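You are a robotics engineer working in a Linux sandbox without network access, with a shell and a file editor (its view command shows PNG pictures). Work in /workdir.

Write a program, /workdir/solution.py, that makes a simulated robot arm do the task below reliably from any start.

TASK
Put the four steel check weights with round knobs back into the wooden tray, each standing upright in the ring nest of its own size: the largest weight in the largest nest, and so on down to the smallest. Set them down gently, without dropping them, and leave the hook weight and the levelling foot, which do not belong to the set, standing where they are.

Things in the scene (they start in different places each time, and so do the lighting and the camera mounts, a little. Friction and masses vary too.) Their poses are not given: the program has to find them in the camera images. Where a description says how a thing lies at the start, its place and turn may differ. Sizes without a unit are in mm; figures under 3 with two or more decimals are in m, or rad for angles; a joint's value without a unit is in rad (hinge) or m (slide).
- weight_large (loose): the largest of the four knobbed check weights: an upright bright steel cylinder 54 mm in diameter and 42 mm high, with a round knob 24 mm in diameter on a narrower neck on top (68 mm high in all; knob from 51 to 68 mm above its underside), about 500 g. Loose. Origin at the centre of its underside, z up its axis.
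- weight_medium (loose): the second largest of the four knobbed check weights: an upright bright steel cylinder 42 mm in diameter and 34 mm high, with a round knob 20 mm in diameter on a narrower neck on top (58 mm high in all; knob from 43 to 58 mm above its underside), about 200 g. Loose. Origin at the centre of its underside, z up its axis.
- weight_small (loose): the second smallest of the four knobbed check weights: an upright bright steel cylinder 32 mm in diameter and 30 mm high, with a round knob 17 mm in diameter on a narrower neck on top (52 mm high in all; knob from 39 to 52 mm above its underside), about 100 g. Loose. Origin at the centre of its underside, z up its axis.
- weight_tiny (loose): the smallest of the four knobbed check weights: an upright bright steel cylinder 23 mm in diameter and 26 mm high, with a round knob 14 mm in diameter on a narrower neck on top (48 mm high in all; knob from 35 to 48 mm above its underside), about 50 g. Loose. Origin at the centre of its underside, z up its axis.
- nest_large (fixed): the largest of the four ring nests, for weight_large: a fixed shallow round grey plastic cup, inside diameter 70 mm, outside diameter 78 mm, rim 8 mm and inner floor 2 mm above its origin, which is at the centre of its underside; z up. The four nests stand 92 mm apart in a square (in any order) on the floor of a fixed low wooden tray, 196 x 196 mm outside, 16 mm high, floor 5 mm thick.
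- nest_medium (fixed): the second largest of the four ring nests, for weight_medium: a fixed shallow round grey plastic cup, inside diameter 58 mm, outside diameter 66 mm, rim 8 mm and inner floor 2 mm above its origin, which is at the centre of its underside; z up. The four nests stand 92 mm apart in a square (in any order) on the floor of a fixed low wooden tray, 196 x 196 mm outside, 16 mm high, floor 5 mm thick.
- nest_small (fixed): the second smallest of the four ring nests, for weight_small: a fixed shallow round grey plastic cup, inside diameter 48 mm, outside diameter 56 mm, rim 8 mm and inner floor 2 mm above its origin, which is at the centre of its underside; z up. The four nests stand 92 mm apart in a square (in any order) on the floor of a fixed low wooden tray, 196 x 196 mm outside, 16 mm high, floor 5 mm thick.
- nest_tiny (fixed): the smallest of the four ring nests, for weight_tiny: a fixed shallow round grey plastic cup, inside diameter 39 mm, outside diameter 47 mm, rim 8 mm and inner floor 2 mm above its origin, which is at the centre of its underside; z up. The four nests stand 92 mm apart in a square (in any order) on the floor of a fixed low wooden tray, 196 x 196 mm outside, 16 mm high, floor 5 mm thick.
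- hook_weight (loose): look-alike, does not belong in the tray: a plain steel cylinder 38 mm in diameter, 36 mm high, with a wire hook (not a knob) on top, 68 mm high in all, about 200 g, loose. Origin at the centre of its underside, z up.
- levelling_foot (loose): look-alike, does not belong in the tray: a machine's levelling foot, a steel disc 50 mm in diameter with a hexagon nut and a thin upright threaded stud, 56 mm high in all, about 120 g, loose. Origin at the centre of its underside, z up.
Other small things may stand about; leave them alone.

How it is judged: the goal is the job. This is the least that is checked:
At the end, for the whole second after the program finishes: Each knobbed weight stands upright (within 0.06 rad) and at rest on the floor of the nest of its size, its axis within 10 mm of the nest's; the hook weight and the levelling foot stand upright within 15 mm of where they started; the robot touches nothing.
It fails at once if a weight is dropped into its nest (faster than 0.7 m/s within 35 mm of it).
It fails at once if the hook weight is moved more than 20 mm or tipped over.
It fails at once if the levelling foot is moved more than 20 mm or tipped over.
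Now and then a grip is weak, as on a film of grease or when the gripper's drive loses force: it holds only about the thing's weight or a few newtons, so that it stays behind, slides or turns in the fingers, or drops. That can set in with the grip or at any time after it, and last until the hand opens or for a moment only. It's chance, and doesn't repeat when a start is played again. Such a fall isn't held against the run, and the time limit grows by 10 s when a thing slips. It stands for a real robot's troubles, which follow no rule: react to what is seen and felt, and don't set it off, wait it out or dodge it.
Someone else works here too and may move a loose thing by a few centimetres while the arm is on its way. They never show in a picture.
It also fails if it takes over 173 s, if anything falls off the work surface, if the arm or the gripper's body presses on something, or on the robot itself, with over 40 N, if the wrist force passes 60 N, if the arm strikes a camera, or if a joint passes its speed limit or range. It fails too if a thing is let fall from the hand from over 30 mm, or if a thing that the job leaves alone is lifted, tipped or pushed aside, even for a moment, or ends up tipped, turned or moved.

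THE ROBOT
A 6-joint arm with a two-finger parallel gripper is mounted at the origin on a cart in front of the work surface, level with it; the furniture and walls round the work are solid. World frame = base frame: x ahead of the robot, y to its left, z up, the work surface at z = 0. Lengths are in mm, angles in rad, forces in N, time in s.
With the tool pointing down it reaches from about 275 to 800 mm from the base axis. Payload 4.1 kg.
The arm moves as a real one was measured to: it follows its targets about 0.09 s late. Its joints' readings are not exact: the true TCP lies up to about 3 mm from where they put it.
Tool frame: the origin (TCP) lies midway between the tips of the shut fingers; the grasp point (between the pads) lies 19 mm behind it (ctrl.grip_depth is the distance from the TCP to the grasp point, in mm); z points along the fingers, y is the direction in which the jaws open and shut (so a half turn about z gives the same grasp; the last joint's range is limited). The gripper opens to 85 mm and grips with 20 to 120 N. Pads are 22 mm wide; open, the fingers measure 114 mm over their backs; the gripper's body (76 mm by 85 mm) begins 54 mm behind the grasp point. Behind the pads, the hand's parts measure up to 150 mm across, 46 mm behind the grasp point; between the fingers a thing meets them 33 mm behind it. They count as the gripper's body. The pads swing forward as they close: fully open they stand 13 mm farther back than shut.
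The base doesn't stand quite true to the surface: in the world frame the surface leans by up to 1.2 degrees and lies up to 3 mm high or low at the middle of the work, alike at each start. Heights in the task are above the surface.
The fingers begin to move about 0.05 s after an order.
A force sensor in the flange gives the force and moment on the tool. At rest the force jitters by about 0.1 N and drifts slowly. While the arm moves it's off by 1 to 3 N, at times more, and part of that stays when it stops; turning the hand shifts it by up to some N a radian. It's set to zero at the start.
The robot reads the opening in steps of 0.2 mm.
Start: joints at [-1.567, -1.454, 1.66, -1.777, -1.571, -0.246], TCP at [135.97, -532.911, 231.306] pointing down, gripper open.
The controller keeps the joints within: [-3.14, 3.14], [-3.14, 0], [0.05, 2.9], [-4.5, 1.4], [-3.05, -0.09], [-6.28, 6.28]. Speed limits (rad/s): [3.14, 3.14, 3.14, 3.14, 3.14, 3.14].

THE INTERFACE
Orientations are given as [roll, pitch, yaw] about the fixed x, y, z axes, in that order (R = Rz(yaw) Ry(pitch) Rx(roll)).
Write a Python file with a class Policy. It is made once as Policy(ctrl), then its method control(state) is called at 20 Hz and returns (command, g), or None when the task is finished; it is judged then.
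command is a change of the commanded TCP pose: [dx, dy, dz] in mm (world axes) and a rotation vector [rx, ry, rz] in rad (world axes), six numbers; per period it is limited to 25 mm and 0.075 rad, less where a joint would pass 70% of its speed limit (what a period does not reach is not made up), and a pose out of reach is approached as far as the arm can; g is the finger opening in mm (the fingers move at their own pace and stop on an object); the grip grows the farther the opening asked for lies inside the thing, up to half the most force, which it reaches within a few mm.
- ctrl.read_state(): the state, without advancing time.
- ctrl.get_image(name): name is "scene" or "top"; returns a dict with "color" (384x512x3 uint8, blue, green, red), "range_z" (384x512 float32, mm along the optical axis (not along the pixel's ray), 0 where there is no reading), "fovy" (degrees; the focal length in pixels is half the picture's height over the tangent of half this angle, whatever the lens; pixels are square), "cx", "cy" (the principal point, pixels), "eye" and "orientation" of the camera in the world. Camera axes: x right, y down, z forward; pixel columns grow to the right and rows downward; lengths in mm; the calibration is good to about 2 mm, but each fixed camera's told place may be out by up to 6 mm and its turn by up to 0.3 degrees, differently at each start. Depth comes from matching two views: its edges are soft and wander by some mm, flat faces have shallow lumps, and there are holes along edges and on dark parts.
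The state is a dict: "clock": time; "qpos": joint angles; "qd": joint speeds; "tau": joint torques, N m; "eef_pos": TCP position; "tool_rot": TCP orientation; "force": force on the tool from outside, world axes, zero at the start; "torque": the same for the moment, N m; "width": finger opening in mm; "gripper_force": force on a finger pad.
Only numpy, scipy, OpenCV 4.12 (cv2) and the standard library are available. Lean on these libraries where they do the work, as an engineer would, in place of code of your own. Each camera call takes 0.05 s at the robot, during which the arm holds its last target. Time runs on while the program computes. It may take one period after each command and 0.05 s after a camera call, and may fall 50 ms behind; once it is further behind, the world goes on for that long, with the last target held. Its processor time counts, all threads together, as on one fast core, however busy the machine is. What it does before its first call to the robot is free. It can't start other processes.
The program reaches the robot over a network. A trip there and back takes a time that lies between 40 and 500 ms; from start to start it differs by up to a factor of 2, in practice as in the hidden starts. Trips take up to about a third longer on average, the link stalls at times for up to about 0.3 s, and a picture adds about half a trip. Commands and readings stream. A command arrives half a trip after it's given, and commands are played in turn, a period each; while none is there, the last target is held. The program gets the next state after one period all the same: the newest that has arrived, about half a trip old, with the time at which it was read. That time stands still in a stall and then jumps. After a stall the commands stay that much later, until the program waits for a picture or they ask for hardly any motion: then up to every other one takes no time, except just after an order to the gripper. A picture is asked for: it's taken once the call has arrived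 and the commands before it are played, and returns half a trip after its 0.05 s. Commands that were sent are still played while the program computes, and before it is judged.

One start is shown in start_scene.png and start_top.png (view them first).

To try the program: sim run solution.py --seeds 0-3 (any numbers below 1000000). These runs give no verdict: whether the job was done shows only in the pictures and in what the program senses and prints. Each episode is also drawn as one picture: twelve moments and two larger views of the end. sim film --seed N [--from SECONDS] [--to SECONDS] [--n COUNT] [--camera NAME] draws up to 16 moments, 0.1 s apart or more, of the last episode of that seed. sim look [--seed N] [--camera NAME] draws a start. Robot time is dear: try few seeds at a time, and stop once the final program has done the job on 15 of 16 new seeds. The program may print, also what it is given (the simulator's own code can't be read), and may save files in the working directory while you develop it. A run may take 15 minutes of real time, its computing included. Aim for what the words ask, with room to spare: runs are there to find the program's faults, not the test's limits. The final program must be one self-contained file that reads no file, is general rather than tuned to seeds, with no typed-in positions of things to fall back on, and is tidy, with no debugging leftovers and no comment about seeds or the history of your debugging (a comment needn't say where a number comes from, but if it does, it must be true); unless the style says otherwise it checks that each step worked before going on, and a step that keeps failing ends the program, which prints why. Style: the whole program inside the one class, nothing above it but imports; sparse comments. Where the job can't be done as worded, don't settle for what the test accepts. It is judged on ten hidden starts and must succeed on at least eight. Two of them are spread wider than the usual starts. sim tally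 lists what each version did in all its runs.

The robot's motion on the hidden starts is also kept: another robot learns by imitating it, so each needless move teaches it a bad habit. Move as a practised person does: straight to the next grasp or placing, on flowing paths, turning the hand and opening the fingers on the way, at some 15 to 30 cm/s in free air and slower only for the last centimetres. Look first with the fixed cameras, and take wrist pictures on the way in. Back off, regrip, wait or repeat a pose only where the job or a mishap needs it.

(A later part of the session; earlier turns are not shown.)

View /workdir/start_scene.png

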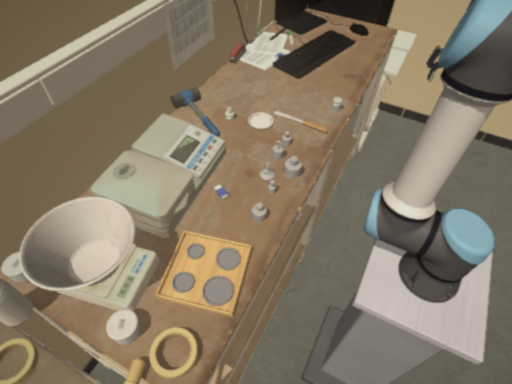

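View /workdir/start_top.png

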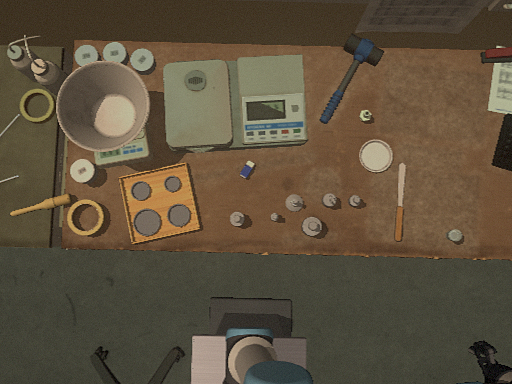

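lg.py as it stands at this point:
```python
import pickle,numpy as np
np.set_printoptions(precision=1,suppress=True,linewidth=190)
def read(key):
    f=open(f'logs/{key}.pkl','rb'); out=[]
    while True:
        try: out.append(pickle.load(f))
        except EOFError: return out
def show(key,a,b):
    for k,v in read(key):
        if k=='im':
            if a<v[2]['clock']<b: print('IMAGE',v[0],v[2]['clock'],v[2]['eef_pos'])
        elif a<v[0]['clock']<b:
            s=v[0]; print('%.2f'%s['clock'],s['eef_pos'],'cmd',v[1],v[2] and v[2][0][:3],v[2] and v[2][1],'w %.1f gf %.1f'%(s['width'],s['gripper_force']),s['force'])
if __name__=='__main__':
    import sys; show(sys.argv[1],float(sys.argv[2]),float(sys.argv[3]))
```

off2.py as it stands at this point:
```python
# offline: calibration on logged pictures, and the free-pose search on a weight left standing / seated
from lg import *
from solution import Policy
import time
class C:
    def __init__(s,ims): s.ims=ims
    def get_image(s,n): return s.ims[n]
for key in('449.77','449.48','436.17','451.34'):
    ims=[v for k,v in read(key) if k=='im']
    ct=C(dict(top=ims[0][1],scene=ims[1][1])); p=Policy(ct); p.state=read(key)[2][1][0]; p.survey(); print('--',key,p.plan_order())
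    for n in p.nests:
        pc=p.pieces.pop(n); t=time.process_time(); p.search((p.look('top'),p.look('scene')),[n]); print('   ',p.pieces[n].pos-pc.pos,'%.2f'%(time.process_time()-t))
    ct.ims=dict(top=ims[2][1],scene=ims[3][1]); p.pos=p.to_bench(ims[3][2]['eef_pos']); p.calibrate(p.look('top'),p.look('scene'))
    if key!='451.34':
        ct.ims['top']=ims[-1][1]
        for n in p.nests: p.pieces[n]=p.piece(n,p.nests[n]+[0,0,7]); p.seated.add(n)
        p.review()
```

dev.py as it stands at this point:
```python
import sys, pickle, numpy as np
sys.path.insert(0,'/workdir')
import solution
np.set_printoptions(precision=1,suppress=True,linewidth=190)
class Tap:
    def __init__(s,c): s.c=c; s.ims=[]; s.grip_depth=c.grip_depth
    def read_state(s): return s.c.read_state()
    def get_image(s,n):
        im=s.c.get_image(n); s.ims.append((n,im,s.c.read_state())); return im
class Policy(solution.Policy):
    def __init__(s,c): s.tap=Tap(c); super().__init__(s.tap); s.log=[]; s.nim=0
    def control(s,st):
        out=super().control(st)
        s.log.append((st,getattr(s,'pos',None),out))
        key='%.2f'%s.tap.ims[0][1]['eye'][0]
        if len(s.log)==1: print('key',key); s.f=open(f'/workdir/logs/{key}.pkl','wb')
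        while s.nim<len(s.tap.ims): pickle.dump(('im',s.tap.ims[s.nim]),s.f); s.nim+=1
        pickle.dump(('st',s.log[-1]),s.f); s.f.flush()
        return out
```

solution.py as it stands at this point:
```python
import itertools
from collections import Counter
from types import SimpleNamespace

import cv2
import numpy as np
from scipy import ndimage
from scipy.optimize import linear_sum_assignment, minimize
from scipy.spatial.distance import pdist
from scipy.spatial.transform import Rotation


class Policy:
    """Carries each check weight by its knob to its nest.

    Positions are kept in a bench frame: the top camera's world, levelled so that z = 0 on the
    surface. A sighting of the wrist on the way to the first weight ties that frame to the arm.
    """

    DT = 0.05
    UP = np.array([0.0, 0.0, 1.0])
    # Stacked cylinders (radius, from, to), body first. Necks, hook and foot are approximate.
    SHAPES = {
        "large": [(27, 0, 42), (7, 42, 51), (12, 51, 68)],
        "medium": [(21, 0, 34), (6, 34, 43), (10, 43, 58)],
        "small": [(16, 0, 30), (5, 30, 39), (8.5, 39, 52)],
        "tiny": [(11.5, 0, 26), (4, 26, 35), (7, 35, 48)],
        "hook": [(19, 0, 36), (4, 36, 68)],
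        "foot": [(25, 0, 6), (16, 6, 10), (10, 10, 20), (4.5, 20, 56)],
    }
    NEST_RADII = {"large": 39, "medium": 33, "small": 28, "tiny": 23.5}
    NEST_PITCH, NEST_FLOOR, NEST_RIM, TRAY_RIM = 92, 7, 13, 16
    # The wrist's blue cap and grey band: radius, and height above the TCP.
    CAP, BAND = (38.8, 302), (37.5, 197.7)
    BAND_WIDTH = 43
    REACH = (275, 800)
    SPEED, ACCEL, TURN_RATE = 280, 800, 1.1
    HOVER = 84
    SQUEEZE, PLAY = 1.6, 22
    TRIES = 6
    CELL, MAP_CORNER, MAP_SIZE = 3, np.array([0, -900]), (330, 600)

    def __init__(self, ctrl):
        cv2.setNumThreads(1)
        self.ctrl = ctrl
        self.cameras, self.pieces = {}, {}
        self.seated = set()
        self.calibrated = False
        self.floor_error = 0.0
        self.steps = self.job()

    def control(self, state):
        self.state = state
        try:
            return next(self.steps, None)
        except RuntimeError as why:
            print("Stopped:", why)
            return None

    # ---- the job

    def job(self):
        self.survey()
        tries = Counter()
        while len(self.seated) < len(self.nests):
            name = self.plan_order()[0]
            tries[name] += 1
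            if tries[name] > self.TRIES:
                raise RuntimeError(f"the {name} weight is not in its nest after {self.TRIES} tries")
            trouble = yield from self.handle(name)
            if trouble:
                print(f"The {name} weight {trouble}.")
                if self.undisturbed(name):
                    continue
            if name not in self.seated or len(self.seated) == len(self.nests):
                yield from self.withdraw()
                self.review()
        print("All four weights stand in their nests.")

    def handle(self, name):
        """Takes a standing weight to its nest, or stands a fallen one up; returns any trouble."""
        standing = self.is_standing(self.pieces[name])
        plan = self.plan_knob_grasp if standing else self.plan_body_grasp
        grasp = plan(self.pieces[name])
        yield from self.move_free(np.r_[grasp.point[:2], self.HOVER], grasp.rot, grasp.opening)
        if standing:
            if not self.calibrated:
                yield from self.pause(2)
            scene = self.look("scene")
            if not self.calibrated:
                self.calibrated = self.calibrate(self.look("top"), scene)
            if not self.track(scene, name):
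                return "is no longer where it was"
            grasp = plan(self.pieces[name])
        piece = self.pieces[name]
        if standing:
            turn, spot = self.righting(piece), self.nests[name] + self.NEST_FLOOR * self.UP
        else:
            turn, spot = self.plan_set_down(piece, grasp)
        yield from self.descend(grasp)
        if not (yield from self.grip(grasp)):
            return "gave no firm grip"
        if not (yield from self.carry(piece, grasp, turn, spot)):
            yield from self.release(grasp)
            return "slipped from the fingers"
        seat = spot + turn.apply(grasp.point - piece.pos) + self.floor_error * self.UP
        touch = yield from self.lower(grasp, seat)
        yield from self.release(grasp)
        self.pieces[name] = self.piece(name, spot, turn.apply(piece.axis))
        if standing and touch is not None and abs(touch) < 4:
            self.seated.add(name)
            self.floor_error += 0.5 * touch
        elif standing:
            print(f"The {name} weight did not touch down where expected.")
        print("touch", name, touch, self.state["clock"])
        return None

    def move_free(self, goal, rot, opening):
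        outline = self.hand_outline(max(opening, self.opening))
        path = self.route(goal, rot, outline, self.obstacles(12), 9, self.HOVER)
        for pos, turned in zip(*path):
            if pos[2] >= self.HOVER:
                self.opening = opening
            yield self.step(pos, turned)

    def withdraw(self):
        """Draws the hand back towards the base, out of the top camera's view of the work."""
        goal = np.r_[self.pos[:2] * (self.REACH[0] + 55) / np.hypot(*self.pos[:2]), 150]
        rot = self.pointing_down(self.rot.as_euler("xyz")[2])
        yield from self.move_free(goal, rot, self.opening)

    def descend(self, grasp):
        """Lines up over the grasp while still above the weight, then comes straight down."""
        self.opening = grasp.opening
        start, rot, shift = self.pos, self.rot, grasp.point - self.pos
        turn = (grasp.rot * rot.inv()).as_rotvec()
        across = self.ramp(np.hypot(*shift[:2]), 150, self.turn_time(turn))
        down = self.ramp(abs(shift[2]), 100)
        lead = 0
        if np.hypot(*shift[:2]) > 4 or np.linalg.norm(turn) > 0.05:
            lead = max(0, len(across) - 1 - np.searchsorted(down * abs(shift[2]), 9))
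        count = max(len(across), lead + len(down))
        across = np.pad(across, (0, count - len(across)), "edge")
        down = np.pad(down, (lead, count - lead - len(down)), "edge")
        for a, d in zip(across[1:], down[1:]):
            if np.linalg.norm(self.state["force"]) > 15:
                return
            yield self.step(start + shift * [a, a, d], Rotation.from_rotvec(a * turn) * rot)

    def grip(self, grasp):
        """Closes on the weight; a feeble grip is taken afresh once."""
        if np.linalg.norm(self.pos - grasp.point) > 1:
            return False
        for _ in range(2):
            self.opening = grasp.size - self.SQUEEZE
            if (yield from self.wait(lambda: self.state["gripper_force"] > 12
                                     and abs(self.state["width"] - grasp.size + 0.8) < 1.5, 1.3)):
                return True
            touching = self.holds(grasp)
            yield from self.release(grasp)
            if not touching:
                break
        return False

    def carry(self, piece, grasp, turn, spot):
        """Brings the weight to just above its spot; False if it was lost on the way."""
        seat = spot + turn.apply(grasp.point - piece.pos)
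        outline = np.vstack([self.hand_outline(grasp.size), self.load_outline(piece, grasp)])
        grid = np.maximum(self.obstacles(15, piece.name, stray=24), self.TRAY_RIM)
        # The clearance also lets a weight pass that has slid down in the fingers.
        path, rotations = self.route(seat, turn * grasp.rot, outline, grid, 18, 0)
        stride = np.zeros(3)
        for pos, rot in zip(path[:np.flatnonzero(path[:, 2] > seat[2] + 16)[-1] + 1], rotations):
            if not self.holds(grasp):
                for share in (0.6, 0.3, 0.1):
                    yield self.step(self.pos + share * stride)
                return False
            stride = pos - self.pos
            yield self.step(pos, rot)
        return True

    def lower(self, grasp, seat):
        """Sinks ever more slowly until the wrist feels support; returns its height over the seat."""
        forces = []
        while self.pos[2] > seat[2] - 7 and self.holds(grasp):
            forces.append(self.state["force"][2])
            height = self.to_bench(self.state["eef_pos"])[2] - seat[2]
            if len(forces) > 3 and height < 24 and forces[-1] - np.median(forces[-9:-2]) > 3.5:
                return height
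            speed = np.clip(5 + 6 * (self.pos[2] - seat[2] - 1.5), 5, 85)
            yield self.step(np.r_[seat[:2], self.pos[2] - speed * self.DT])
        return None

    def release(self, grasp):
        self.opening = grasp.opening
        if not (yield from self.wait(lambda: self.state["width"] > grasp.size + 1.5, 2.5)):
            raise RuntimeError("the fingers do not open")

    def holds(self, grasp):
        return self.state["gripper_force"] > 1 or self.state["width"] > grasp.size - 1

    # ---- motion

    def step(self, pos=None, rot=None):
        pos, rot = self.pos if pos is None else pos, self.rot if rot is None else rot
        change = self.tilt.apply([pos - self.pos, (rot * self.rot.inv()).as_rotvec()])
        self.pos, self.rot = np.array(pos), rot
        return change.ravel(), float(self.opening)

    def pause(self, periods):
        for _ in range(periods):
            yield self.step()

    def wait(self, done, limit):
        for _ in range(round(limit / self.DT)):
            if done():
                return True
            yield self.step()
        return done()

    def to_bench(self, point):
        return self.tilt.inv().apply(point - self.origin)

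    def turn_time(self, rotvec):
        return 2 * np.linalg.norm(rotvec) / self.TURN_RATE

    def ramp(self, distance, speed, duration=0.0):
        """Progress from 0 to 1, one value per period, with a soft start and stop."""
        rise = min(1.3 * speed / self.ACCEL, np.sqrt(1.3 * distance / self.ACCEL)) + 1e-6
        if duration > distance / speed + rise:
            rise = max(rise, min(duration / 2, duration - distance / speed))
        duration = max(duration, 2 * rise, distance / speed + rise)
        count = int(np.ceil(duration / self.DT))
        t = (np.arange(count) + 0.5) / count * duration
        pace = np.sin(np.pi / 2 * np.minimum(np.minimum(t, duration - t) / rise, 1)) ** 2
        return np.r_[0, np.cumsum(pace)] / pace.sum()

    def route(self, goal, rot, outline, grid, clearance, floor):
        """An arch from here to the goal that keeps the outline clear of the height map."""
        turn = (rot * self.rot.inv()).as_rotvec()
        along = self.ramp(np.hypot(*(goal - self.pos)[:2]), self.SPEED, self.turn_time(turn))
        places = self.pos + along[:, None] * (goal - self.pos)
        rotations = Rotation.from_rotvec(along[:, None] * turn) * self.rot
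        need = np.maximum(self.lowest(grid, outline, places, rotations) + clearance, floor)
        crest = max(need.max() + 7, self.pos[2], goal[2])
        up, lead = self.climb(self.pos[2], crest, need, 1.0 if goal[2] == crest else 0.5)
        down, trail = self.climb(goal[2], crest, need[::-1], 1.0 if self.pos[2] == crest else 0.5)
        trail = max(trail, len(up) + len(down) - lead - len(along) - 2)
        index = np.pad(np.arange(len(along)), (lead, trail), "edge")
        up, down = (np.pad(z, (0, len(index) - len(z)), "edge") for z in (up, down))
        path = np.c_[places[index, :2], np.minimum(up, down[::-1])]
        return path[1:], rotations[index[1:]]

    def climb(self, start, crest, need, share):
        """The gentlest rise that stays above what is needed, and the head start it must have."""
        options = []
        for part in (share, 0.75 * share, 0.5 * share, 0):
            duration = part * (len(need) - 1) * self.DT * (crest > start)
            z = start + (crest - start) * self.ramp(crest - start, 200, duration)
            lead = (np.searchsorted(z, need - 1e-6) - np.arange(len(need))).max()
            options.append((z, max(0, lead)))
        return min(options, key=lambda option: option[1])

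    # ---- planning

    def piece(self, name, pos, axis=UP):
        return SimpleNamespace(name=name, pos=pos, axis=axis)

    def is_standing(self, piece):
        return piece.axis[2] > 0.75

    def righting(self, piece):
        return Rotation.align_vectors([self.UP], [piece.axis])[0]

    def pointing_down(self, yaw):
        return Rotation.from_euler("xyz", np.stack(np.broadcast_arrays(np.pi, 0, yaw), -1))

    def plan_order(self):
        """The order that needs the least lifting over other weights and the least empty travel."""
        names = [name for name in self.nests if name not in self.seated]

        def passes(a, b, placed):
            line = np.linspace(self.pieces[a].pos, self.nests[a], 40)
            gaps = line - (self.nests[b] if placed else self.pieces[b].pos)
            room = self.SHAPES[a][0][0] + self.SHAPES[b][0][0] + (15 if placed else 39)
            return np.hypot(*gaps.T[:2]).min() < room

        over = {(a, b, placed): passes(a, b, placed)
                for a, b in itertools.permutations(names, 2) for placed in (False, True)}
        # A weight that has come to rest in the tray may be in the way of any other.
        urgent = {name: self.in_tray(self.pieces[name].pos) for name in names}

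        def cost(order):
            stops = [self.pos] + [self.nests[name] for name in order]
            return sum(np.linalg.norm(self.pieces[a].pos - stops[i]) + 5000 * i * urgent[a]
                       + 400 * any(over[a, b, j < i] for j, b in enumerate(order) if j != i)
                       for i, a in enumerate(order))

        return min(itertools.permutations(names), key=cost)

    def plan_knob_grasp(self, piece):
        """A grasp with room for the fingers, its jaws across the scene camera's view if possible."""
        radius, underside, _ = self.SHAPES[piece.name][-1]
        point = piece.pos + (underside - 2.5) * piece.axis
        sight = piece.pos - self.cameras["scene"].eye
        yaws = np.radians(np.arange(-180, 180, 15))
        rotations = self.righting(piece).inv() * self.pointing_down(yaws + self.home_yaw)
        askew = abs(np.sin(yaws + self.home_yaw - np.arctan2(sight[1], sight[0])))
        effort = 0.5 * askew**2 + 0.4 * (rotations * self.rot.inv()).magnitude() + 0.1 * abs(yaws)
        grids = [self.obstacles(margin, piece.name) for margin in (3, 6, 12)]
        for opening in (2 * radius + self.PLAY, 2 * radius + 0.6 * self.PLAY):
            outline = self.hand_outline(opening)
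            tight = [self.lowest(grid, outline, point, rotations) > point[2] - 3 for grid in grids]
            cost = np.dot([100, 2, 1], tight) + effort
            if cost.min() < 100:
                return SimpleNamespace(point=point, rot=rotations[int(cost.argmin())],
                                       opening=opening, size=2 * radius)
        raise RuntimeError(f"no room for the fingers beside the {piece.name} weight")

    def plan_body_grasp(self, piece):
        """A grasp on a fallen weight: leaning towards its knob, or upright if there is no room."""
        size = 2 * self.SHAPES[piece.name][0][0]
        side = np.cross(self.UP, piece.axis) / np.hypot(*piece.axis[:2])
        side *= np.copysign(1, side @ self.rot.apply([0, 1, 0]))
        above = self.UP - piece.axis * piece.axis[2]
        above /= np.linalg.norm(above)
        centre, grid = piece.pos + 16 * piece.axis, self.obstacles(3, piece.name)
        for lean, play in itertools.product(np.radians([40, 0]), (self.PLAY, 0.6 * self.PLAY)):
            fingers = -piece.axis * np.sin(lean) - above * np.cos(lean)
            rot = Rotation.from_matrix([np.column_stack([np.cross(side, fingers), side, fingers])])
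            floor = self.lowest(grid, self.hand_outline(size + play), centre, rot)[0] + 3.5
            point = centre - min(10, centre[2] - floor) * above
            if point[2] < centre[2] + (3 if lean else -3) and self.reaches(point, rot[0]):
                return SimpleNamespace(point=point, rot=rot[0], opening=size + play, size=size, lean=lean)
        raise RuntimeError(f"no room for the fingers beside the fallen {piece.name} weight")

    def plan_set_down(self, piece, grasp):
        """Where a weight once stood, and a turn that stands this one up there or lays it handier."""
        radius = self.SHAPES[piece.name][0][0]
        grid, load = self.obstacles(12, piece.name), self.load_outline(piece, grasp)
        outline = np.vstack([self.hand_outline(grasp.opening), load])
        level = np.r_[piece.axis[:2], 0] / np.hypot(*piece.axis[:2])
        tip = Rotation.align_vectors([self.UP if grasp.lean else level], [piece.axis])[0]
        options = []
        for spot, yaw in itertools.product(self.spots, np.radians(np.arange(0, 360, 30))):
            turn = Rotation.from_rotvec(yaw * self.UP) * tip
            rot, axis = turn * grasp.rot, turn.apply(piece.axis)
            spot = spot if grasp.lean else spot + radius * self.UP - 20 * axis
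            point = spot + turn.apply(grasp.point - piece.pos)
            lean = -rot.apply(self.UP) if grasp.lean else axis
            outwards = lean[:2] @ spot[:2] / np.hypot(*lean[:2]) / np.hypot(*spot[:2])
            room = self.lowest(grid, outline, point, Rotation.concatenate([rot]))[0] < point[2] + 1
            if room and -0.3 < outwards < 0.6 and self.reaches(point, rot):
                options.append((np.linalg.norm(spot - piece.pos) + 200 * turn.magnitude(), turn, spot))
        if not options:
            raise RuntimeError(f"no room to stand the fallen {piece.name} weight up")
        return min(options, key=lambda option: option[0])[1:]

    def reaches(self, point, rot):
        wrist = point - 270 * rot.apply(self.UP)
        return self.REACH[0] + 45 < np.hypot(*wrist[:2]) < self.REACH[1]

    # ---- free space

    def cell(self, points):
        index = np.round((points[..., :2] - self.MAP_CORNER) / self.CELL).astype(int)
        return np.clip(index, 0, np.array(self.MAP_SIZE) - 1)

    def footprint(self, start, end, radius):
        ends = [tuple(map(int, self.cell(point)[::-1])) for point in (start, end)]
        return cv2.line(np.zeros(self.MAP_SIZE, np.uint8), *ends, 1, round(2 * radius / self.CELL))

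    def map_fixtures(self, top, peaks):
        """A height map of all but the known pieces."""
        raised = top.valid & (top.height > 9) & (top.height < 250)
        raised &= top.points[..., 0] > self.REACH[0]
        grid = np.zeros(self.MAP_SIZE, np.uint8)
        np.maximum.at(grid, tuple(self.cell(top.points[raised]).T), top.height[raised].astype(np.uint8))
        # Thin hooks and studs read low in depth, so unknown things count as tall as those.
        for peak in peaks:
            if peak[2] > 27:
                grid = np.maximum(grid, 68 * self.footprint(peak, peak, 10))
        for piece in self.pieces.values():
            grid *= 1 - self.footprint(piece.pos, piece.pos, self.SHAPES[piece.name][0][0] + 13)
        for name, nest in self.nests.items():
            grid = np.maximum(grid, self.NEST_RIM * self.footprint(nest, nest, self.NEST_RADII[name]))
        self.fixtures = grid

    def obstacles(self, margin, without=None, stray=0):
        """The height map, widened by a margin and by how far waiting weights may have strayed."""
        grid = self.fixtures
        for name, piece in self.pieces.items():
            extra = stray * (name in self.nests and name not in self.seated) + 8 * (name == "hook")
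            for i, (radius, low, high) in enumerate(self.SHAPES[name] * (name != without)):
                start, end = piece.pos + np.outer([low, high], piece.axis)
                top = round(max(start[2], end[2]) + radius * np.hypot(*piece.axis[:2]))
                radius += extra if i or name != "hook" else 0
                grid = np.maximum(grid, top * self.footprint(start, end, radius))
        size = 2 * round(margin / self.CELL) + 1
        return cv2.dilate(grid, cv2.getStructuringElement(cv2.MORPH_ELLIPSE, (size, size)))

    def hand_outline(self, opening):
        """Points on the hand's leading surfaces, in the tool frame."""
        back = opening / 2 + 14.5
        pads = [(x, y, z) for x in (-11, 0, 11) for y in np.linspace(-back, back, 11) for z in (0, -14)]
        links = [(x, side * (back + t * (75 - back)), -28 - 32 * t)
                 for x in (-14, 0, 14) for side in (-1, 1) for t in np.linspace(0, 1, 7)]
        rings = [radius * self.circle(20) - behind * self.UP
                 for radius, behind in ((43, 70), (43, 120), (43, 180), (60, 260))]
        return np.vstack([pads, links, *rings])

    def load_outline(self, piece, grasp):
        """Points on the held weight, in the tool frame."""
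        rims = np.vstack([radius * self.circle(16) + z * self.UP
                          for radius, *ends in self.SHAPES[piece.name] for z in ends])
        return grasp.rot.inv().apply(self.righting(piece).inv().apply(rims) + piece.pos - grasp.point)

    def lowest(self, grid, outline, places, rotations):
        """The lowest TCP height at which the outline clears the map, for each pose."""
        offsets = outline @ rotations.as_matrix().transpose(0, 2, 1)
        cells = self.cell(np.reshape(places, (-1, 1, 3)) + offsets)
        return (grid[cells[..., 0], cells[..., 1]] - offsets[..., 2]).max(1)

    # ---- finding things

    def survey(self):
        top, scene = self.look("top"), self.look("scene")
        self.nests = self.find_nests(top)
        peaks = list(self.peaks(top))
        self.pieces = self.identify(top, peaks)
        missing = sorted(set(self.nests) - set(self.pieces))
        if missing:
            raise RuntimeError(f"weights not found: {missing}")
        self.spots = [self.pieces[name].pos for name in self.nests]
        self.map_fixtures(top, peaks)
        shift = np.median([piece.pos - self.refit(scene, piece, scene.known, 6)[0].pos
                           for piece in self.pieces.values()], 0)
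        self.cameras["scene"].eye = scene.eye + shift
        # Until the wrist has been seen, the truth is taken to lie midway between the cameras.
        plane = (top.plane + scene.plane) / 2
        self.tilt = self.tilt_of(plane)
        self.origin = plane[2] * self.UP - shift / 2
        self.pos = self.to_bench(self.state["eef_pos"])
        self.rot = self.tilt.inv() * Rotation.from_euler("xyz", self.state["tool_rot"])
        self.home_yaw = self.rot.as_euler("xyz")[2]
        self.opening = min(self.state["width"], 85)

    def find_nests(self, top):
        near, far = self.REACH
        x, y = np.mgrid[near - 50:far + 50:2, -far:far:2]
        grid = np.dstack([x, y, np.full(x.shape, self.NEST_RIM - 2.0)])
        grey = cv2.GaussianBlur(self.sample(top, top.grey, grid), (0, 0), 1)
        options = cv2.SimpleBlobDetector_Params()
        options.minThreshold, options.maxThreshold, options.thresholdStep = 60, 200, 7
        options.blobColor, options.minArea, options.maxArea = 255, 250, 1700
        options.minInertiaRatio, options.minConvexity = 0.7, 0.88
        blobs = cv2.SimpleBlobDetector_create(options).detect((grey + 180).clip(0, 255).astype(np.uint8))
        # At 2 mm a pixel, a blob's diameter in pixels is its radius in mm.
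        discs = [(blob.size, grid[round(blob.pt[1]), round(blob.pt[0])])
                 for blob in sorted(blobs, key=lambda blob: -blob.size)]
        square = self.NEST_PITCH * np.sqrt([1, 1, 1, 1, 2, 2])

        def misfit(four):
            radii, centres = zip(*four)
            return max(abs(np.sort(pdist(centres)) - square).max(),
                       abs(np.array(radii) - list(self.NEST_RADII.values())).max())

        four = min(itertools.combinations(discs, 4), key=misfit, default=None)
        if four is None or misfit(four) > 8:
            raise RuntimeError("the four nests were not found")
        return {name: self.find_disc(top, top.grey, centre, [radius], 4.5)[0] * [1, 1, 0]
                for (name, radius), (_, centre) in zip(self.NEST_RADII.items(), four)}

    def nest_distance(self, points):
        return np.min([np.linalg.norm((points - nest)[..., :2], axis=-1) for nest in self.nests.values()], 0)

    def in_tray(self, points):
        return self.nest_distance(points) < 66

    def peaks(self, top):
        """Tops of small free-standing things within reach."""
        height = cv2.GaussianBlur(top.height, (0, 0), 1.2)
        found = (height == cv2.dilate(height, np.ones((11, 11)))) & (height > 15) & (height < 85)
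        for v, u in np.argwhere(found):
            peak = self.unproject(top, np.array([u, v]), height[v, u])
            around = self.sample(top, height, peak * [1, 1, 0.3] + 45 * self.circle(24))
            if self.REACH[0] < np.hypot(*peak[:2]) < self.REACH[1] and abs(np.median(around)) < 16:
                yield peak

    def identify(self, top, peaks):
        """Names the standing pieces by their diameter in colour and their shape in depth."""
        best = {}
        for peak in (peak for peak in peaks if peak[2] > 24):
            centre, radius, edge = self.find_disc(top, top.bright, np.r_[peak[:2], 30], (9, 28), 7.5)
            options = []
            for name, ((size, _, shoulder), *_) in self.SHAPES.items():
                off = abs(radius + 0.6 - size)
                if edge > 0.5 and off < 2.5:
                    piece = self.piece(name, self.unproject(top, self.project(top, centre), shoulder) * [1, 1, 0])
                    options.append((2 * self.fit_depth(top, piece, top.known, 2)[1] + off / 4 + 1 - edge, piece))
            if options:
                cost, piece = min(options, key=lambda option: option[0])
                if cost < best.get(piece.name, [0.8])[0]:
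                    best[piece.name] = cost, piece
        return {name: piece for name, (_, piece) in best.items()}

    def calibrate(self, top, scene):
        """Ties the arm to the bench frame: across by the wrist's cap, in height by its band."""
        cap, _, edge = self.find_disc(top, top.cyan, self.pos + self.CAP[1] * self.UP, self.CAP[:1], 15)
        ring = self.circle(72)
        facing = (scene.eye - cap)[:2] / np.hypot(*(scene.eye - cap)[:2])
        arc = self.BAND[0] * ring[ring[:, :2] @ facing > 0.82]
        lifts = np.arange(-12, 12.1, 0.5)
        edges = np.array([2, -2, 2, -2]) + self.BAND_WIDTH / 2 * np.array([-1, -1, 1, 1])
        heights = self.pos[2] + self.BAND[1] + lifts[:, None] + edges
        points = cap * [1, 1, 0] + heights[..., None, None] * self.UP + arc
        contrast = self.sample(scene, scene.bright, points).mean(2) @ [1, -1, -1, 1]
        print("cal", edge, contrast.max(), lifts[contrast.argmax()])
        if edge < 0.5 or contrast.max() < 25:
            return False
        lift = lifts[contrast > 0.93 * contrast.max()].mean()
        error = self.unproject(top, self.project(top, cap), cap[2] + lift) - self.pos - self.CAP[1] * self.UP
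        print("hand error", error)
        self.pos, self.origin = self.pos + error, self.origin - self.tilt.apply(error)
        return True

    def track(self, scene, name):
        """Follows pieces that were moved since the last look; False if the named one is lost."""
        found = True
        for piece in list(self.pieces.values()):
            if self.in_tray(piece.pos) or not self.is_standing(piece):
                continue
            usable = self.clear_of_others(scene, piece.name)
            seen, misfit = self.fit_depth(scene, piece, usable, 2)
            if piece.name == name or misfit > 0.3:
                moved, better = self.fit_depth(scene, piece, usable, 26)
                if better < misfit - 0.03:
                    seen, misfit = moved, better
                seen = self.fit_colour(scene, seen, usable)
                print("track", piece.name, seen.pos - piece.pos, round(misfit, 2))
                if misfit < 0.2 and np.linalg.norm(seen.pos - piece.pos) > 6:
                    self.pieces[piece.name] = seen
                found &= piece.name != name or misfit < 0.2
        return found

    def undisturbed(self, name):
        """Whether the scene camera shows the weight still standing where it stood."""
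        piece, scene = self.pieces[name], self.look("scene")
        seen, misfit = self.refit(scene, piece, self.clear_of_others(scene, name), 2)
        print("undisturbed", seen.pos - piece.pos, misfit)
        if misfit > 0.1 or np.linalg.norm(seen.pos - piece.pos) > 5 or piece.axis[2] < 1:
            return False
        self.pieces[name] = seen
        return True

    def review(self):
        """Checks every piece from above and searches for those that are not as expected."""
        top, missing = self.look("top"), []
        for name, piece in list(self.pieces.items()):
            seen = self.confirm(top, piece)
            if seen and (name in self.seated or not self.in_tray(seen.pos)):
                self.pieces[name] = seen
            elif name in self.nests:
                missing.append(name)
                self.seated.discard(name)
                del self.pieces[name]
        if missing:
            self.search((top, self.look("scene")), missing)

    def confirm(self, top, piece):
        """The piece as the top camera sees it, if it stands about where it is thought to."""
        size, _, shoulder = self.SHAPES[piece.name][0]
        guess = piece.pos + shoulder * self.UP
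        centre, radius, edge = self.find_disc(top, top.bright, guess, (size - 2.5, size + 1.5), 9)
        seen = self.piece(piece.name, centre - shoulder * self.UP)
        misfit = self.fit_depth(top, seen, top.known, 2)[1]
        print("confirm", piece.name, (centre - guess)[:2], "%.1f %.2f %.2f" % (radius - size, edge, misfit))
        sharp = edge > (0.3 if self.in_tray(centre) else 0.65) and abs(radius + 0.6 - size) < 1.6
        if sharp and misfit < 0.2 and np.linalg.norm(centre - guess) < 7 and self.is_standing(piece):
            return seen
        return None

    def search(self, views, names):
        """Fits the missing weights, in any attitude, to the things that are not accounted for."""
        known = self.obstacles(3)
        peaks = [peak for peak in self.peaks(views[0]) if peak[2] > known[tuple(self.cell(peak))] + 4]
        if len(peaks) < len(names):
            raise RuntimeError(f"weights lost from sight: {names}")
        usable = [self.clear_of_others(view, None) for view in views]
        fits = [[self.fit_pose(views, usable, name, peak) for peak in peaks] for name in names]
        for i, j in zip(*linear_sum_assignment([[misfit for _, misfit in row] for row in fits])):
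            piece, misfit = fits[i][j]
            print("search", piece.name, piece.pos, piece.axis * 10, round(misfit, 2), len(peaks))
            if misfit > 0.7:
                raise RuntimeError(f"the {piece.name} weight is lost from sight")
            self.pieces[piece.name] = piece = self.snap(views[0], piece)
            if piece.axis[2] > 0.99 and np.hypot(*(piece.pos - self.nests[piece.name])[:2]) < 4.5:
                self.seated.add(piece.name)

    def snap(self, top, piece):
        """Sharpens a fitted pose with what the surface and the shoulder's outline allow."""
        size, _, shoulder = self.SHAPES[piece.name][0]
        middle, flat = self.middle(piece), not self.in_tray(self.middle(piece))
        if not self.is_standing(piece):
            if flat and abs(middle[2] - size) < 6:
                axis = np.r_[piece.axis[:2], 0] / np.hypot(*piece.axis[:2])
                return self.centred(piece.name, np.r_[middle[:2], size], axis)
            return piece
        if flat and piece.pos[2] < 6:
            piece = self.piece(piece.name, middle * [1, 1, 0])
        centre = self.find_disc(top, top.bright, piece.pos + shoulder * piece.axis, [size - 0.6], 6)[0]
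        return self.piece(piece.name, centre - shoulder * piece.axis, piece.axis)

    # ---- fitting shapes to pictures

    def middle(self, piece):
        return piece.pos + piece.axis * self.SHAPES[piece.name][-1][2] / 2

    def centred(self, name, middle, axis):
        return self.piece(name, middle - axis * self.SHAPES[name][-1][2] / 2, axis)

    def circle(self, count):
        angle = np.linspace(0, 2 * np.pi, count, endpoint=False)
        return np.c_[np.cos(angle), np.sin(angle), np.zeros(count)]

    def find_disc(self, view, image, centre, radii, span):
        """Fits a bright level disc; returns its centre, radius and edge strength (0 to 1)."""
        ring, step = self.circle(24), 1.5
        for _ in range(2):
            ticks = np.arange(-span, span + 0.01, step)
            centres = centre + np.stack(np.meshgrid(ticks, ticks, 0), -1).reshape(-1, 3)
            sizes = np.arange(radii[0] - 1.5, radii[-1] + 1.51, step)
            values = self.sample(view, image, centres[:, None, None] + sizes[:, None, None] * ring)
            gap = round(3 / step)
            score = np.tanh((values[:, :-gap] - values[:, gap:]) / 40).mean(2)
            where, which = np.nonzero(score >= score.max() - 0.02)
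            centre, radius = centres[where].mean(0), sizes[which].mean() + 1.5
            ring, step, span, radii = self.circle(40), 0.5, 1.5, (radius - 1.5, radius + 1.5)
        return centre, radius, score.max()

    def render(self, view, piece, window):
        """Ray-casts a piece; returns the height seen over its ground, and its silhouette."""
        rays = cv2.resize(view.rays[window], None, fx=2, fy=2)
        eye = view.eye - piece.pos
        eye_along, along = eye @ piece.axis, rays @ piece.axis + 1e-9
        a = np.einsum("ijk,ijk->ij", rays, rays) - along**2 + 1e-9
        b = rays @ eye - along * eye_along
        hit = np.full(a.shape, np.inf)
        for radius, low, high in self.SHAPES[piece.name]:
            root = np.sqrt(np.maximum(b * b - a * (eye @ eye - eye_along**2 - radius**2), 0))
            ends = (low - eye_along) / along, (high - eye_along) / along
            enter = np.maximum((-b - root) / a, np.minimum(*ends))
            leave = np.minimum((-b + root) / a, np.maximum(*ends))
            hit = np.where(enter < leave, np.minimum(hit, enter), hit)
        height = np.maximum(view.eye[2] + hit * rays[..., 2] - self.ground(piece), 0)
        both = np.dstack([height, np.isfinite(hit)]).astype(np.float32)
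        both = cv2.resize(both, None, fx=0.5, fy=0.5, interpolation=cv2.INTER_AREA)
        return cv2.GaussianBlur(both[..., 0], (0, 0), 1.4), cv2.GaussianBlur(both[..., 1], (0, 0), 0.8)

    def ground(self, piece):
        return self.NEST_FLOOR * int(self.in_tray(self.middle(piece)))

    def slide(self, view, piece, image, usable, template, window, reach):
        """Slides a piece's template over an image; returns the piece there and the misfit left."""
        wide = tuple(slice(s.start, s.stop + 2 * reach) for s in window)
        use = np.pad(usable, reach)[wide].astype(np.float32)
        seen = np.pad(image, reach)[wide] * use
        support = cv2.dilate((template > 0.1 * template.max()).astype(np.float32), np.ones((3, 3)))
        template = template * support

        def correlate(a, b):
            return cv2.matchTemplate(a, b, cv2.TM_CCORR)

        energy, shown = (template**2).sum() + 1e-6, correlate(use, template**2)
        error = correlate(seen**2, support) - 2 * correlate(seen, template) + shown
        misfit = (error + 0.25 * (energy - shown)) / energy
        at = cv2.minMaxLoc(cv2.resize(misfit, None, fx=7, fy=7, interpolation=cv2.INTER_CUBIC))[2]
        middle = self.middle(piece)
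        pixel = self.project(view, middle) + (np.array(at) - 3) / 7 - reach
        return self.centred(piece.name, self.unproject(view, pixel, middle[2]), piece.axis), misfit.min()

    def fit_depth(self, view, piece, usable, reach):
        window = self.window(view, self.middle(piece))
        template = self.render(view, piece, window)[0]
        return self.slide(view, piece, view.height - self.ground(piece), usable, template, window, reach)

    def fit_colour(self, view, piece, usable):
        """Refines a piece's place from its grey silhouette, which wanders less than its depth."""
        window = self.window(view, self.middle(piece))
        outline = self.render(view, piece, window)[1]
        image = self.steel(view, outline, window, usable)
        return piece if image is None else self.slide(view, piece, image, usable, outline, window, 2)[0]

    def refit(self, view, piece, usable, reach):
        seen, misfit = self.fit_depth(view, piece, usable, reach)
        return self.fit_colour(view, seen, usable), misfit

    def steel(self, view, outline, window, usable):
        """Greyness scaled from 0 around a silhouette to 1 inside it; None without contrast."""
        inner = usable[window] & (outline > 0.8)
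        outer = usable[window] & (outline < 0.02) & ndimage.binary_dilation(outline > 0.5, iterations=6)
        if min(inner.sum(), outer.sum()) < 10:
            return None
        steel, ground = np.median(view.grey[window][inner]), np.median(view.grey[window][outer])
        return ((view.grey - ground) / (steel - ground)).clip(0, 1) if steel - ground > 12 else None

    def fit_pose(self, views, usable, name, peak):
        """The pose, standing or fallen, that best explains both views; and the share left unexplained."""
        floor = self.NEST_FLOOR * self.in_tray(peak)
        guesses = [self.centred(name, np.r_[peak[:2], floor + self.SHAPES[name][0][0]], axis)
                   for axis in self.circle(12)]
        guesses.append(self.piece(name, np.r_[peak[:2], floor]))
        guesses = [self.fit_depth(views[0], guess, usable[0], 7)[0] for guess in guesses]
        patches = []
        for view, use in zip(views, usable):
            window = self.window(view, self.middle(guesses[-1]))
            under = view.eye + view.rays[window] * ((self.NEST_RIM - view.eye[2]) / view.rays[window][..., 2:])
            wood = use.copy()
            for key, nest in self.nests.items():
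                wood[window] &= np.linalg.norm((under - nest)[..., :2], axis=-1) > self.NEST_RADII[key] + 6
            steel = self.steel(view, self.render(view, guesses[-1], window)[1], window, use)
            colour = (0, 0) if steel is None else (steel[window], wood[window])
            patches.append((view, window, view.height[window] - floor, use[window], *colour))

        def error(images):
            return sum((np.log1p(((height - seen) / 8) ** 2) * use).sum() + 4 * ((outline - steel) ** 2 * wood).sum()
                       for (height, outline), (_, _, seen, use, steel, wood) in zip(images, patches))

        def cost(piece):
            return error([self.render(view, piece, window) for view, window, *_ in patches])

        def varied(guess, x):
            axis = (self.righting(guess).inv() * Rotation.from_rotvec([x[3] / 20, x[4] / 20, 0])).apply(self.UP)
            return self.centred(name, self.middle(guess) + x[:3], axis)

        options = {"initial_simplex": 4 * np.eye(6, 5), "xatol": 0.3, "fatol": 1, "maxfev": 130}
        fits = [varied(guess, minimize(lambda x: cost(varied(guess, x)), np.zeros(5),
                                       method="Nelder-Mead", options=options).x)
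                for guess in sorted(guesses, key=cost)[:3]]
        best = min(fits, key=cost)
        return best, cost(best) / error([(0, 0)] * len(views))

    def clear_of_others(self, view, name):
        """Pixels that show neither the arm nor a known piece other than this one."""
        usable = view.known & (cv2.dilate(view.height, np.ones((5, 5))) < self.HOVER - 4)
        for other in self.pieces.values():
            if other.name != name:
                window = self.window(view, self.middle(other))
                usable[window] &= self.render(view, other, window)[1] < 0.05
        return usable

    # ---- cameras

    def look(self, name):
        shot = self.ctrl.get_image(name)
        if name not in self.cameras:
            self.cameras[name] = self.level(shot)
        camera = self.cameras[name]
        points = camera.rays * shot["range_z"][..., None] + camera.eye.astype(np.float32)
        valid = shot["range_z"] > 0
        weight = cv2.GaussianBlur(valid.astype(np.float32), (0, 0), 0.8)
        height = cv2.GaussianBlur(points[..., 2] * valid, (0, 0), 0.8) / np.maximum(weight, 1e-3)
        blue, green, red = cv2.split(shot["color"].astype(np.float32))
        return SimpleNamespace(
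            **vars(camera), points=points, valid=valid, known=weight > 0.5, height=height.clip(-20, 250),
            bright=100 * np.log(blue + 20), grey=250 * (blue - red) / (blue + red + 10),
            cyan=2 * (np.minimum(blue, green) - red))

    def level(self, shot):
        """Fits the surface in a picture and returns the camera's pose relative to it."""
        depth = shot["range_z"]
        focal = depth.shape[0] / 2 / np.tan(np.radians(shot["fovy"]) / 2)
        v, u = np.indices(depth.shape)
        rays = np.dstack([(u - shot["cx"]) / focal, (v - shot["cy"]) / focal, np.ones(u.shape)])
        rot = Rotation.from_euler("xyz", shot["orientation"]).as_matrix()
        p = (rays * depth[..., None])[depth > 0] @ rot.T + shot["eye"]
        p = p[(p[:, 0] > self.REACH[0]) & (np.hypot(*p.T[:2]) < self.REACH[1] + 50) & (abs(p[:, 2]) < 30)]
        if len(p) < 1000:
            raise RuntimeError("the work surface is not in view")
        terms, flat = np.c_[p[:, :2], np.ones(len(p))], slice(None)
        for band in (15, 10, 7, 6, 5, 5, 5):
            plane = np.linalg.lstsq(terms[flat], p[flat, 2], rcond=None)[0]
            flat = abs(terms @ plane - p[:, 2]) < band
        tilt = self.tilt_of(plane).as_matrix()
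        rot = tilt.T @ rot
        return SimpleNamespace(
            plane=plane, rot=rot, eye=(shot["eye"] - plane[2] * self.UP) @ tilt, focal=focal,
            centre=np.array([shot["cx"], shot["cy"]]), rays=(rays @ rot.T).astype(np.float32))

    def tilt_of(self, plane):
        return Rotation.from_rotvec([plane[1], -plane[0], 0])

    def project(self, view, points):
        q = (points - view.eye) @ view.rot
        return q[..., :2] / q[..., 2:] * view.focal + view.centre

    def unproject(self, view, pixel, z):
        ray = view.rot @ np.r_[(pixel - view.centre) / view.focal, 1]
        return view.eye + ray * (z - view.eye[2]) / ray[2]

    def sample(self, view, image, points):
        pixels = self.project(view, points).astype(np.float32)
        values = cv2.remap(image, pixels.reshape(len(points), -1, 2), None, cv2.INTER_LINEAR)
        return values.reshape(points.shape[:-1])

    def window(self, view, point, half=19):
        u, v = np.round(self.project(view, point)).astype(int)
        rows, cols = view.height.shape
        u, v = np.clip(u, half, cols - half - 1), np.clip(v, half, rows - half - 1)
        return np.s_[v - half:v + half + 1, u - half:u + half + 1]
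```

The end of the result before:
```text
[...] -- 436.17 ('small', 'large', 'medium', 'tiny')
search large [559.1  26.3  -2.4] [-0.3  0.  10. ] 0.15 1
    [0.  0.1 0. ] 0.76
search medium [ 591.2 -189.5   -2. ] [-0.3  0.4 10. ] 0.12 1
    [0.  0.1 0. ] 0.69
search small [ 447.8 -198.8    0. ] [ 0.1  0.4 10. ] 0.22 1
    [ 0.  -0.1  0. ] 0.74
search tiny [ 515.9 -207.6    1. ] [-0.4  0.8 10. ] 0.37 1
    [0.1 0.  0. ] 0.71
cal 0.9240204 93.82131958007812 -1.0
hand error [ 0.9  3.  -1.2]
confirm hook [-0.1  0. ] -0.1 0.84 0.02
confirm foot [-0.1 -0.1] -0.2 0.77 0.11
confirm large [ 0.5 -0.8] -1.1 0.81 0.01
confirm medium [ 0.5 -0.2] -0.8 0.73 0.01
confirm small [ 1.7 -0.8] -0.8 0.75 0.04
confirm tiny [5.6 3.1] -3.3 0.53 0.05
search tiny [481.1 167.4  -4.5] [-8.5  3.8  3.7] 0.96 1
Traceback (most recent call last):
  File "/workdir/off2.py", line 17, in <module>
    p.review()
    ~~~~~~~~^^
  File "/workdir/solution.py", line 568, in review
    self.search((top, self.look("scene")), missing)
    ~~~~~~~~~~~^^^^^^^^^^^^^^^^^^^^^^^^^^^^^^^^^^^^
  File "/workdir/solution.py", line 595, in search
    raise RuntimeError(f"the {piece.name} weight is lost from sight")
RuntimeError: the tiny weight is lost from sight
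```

```bash
cd /workdir; cat > an7.py <<'E'
from lg import *
from solution import Policy
import cv2
class C:
    def __init__(s,ims): s.ims=ims
    def get_image(s,n): return s.ims[n]
row=[]
for key in('449.77','449.48','436.17'):
    ims=[v for k,v in read(key) if k=='im']
    ct=C(dict(top=ims[0][1],scene=ims[1][1])); p=Policy(ct); p.state=read(key)[2][1][0]; p.survey()
    w=p.window(p.look('top'),np.mean(list(p.nests.values()),0),37); row.append(cv2.resize(ims[-1][1]['color'][w],None,fx=8,fy=8,interpolation=cv2.INTER_CUBIC))
cv2.imwrite('pics/d.png',np.hstack(row))
E
python3 an7.py
```

View /workdir/pics/d.png

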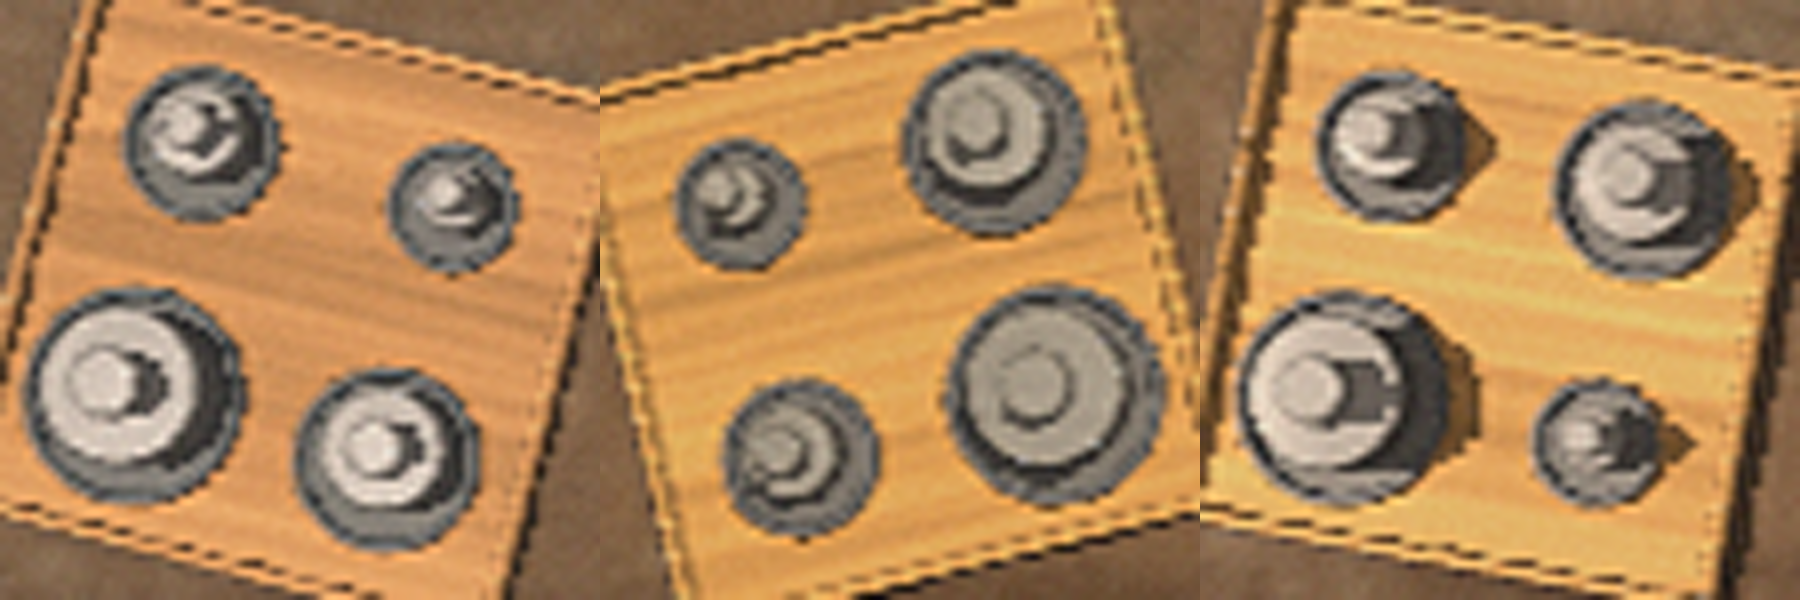

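```bash
cd /workdir; python3 - <<'E'
s=open('solution.py').read()
a=s.index("        centre, radius, edge = self.find_disc(top, top.bright, guess, (size"); b=s.index("    def search(")
s=s[:a]+'''        centre, _, edge = self.find_disc(top, top.bright, guess, [size - 0.6], 9)
        if piece.name in self.seated and edge < 0.35:
            centre = guess  # steel on grey: touch and depth have to do
        elif piece.name not in self.seated and (edge < 0.7 or self.in_tray(centre)):
            return None
        seen = self.piece(piece.name, centre - shoulder * self.UP)
        misfit = self.fit_depth(top, seen, top.known, 2)[1]
        print("confirm", piece.name, (centre - guess)[:2], "%.2f %.2f" % (edge, misfit))
        return seen if misfit < 0.2 and np.linalg.norm(centre - guess) < 7 and self.is_standing(piece) else None

'''+s[b:]
s=s.replace("if seen and (name in self.seated or not self.in_tray(seen.pos)):","if seen:")
s=s.replace('''        for i, j in zip(*linear_sum_assignment([[misfit for _, misfit in row] for row in fits])):
            piece, misfit = fits[i][j]
''','''        gains = [[gain for _, gain in row] for row in fits]
        for i, j in zip(*linear_sum_assignment(gains, maximize=True)):
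            piece = fits[i][j][0]
            misfit = self.fit_depth(views[0], piece, usable[0], 2)[1]
''').replace("if misfit > 0.7:","if misfit > 0.3:")
s=s.replace("return best, cost(best) / error([(0, 0)] * len(views))","return best, error([(0, 0)] * len(views)) - cost(best)").replace("and the share left unexplained","and how much it explains")
s=s.replace("ring, step, span, radii = self.circle(40), 0.5, 1.5, (radius - 1.5, radius + 1.5)","ring, step, span = self.circle(40), 0.5, 1.5\n            radii = (radius - 1.5, radius + 1.5) if len(radii) > 1 else radii")
open('solution.py','w').write(s)
E
OMP_NUM_THREADS=1 python3 off2.py | grep -E "confirm|search|Err"; sim run dev.py --seeds 3-6
```

```text
search large [ 519.9 -226.     0.4] [-0.5  0.7 10. ] 0.03 1
search medium [ 456.9 -314.3    1.7] [ 0.2  0.4 10. ] 0.01 1
search small [432.5 -55.8   0.1] [ 0.6 -0.8 10. ] 0.02 1
search tiny [640.6 -76.2  -1.7] [-0.2  0.3 10. ] 0.04 1
confirm hook [0. 0.] 0.82 0.06
confirm foot [-0.1  0.1] 0.73 0.02
confirm large [ 1.9 -1.8] 0.83 0.02
confirm medium [ 3.5 -2.2] 0.78 0.02
confirm small [ 2.2 -2. ] 0.73 0.05
confirm tiny [ 1.6 -2.4] 0.46 0.03
search large [ 500.1 -228.    -0.2] [-0.3  0.2 10. ] 0.01 1
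search medium [ 539.9 -352.5   -2.2] [-0.   0.2 10. ] 0.02 1
search small [ 604.7 -192.8   -2.2] [-0.1  0.2 10. ] 0.03 1
search tiny [437.  -40.3  -1.5] [ 0.3  0.2 10. ] 0.12 1
confirm foot [-0.1  0.2] 0.76 0.06
confirm hook [0. 0.] 0.86 0.04
confirm large [ 1.3 -0.6] 0.76 0.01
confirm medium [ 1.5 -0.7] 0.76 0.02
confirm small [ 1.6 -0.7] 0.63 0.04
confirm tiny [ 1.5 -0.8] 0.51 0.07
search large [559.1  26.3  -2.4] [-0.3  0.  10. ] 0.01 1
search medium [ 591.2 -189.5   -2. ] [-0.3  0.4 10. ] 0.01 1
search small [ 447.8 -198.8    0. ] [ 0.1  0.4 10. ] 0.02 1
search tiny [ 515.9 -207.6    1. ] [-0.4  0.8 10. ] 0.04 1
confirm hook [0.1 0.1] 0.83 0.02
confirm foot [-0.1 -0.1] 0.76 0.11
confirm large [ 0.4 -1.1] 0.80 0.01
confirm medium [ 0.4 -0.6] 0.73 0.01
confirm small [ 1.6 -0.8] 0.74 0.04
confirm tiny [ 1.4 -1.3] 0.43 0.02
search large [ 474.8 -212.6   -0.7] [ 0.1  0.6 10. ] 0.01 1
search medium [551.9  30.    1.2] [-0.3  0.4 10. ] 0.03 1
search small [ 466.  -356.5    2.8] [-0.3  0.  10. ] 0.03 1
search tiny [ 497.4 -133.8   -1. ] [-0.1  1.3  9.9] 0.04 1
seed 3: ran (31.99 s, 0.51 s of it while the program computed)
  peaks (forces smoothed over 0.04 s; joint_speed as a share of its limit): {'wrist_N': 21.96, 'joint_speed': 0.24}; upsets: ['weight_large was moved 25 mm at 2.3 s']
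  printed:
    key 451.34
    cal 0.8499525 81.1680908203125 -2.0
    hand error [ 1.8 -4.3 -1.8]
    track large [-13.1  21.5   0. ] 0.02
    track small [0.2 5.2 0. ] 0.04
    touch small 1.548057124992411 8.9
    track medium [-1.3  2.3  0. ] 0.03
    touch medium -0.31118645561606684 14.7917
    track large [-0.7  4.   0. ] 0.03
    touch large 0.8415843627152242 21.8667
    track tiny [-0.4  1.9  0. ] 0.03
    touch tiny -0.4727569003469654 28.8667
    confirm foot [-0.1  0.2] 0.74 0.10
    confirm hook [ 0. -0.] 0.87 0.02
    confirm medium [-0.9  0. ] 0.51 0.02
    confirm tiny [0. 0.] 0.33 0.04
    confirm large [-1.6 -0.2] 0.63 0.01
    confirm small [-0.5  0.1] 0.49 0.03
    All four weights stand in their nests.
seed 4: ran (32.07 s, 0.77 s of it while the program computed)
  peaks (forces smoothed over 0.04 s; joint_speed as a share of its limit): {'wrist_N': 19.54, 'joint_speed': 0.25}
  printed:
    key 451.62
    cal 0.914005 72.41378784179688 0.5
    hand error [-3.2  1.9  0.2]
    track tiny [-1.3  2.1 -0. ] 0.04
    touch tiny -0.39211914007668724 9.3917
    track medium [-2.9  3.6  0. ] 0.02
    touch medium 0.2673108404023523 15.025
    track large [-1.8  2.9  0. ] 0.03
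    touch large 0.08953974777278262 21.0583
    track small [-0.4  2.   0. ] 0.04
    touch small -0.1858504520722164 28.3833
    confirm medium [-0.4 -1.6] 0.73 0.03
    confirm hook [ 0.  -0.1] 0.89 0.02
    confirm small [ 1.5 -3.2] 0.73 0.05
    confirm large [ 0.2 -2.2] 0.81 0.03
    confirm tiny [ 1.7 -4.1] 0.55 0.04
    confirm foot [-0.   0.1] 0.81 0.18
    All four weights stand in their nests.
seed 5: ran (35.1 s, 0.7 s of it while the program computed)
  peaks (forces smoothed over 0.04 s; joint_speed as a share of its limit): {'wrist_N': 11.9, 'joint_speed': 0.25}
  printed:
    key 426.47
    cal 0.8873564 82.05068969726562 0.5
    hand error [1.4 1.1 0.5]
    track large [-0.6  1.3  0. ] 0.03
    touch large 0.21975184680243132 8.875
    track medium [-2.5  0.4  0. ] 0.02
    touch medium 0.013576367527583955 15.1
    track small [-0.3  0.7  0. ] 0.05
    touch small -0.5167678359688637 23.2333
    track tiny [-0.6  1.5 -0. ] 0.04
    touch tiny -0.2504132291652468 31.6833
    confirm large [ 1. -4.] 0.81 0.02
    confirm foot [0. 0.] 0.72 0.06
    confirm tiny [ 2.6 -3.8] 0.45 0.12
    confirm small [ 1.2 -2.4] 0.61 0.04
    confirm hook [ 0.1 -0.1] 0.95 0.06
    confirm medium [ 1.2 -1.8] 0.83 0.02
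    All four weights stand in their nests.
seed 6: ran (34.31 s, 0.31 s of it while the program computed)
  peaks (forces smoothed over 0.04 s; joint_speed as a share of its limit): {'wrist_N': 23.34, 'joint_speed': 0.24}
  printed:
    key 434.27
    cal 0.83967876 75.15478515625 4.5
    hand error [2.4 0.4 4.2]
    track small [-1.  2.  0.] 0.02
    touch small 0.10032937753559423 9.125
    track large [-1.   1.2  0. ] 0.02
    touch large 0.3521339225482478 14.9833
    track medium [-0.5  1.2  0. ] 0.03
    touch medium 0.028954992645445543 22.5667
    track tiny [-0.5 -0.2  0. ] 0.03
    touch tiny -0.27334115673065185 31.1083
    confirm small [-1.1 -2.6] 0.60 0.04
    confirm hook [0. 0.] 0.90 0.04
    confirm medium [-1.1 -2.5] 0.73 0.02
    confirm tiny [-0.8 -3.7] 0.47 0.07
    confirm large [-1.9 -1. ] 0.78 0.01
    All four weights stand in their nests.
seed 3 drawn, picture: /workdir/pics/film_18_3.png
seed 4 drawn, picture: /workdir/pics/film_18_4.png
seed 5 drawn, picture: /workdir/pics/film_18_5.png
seed 6 drawn, picture: /workdir/pics/film_18_6.png
4 run
```

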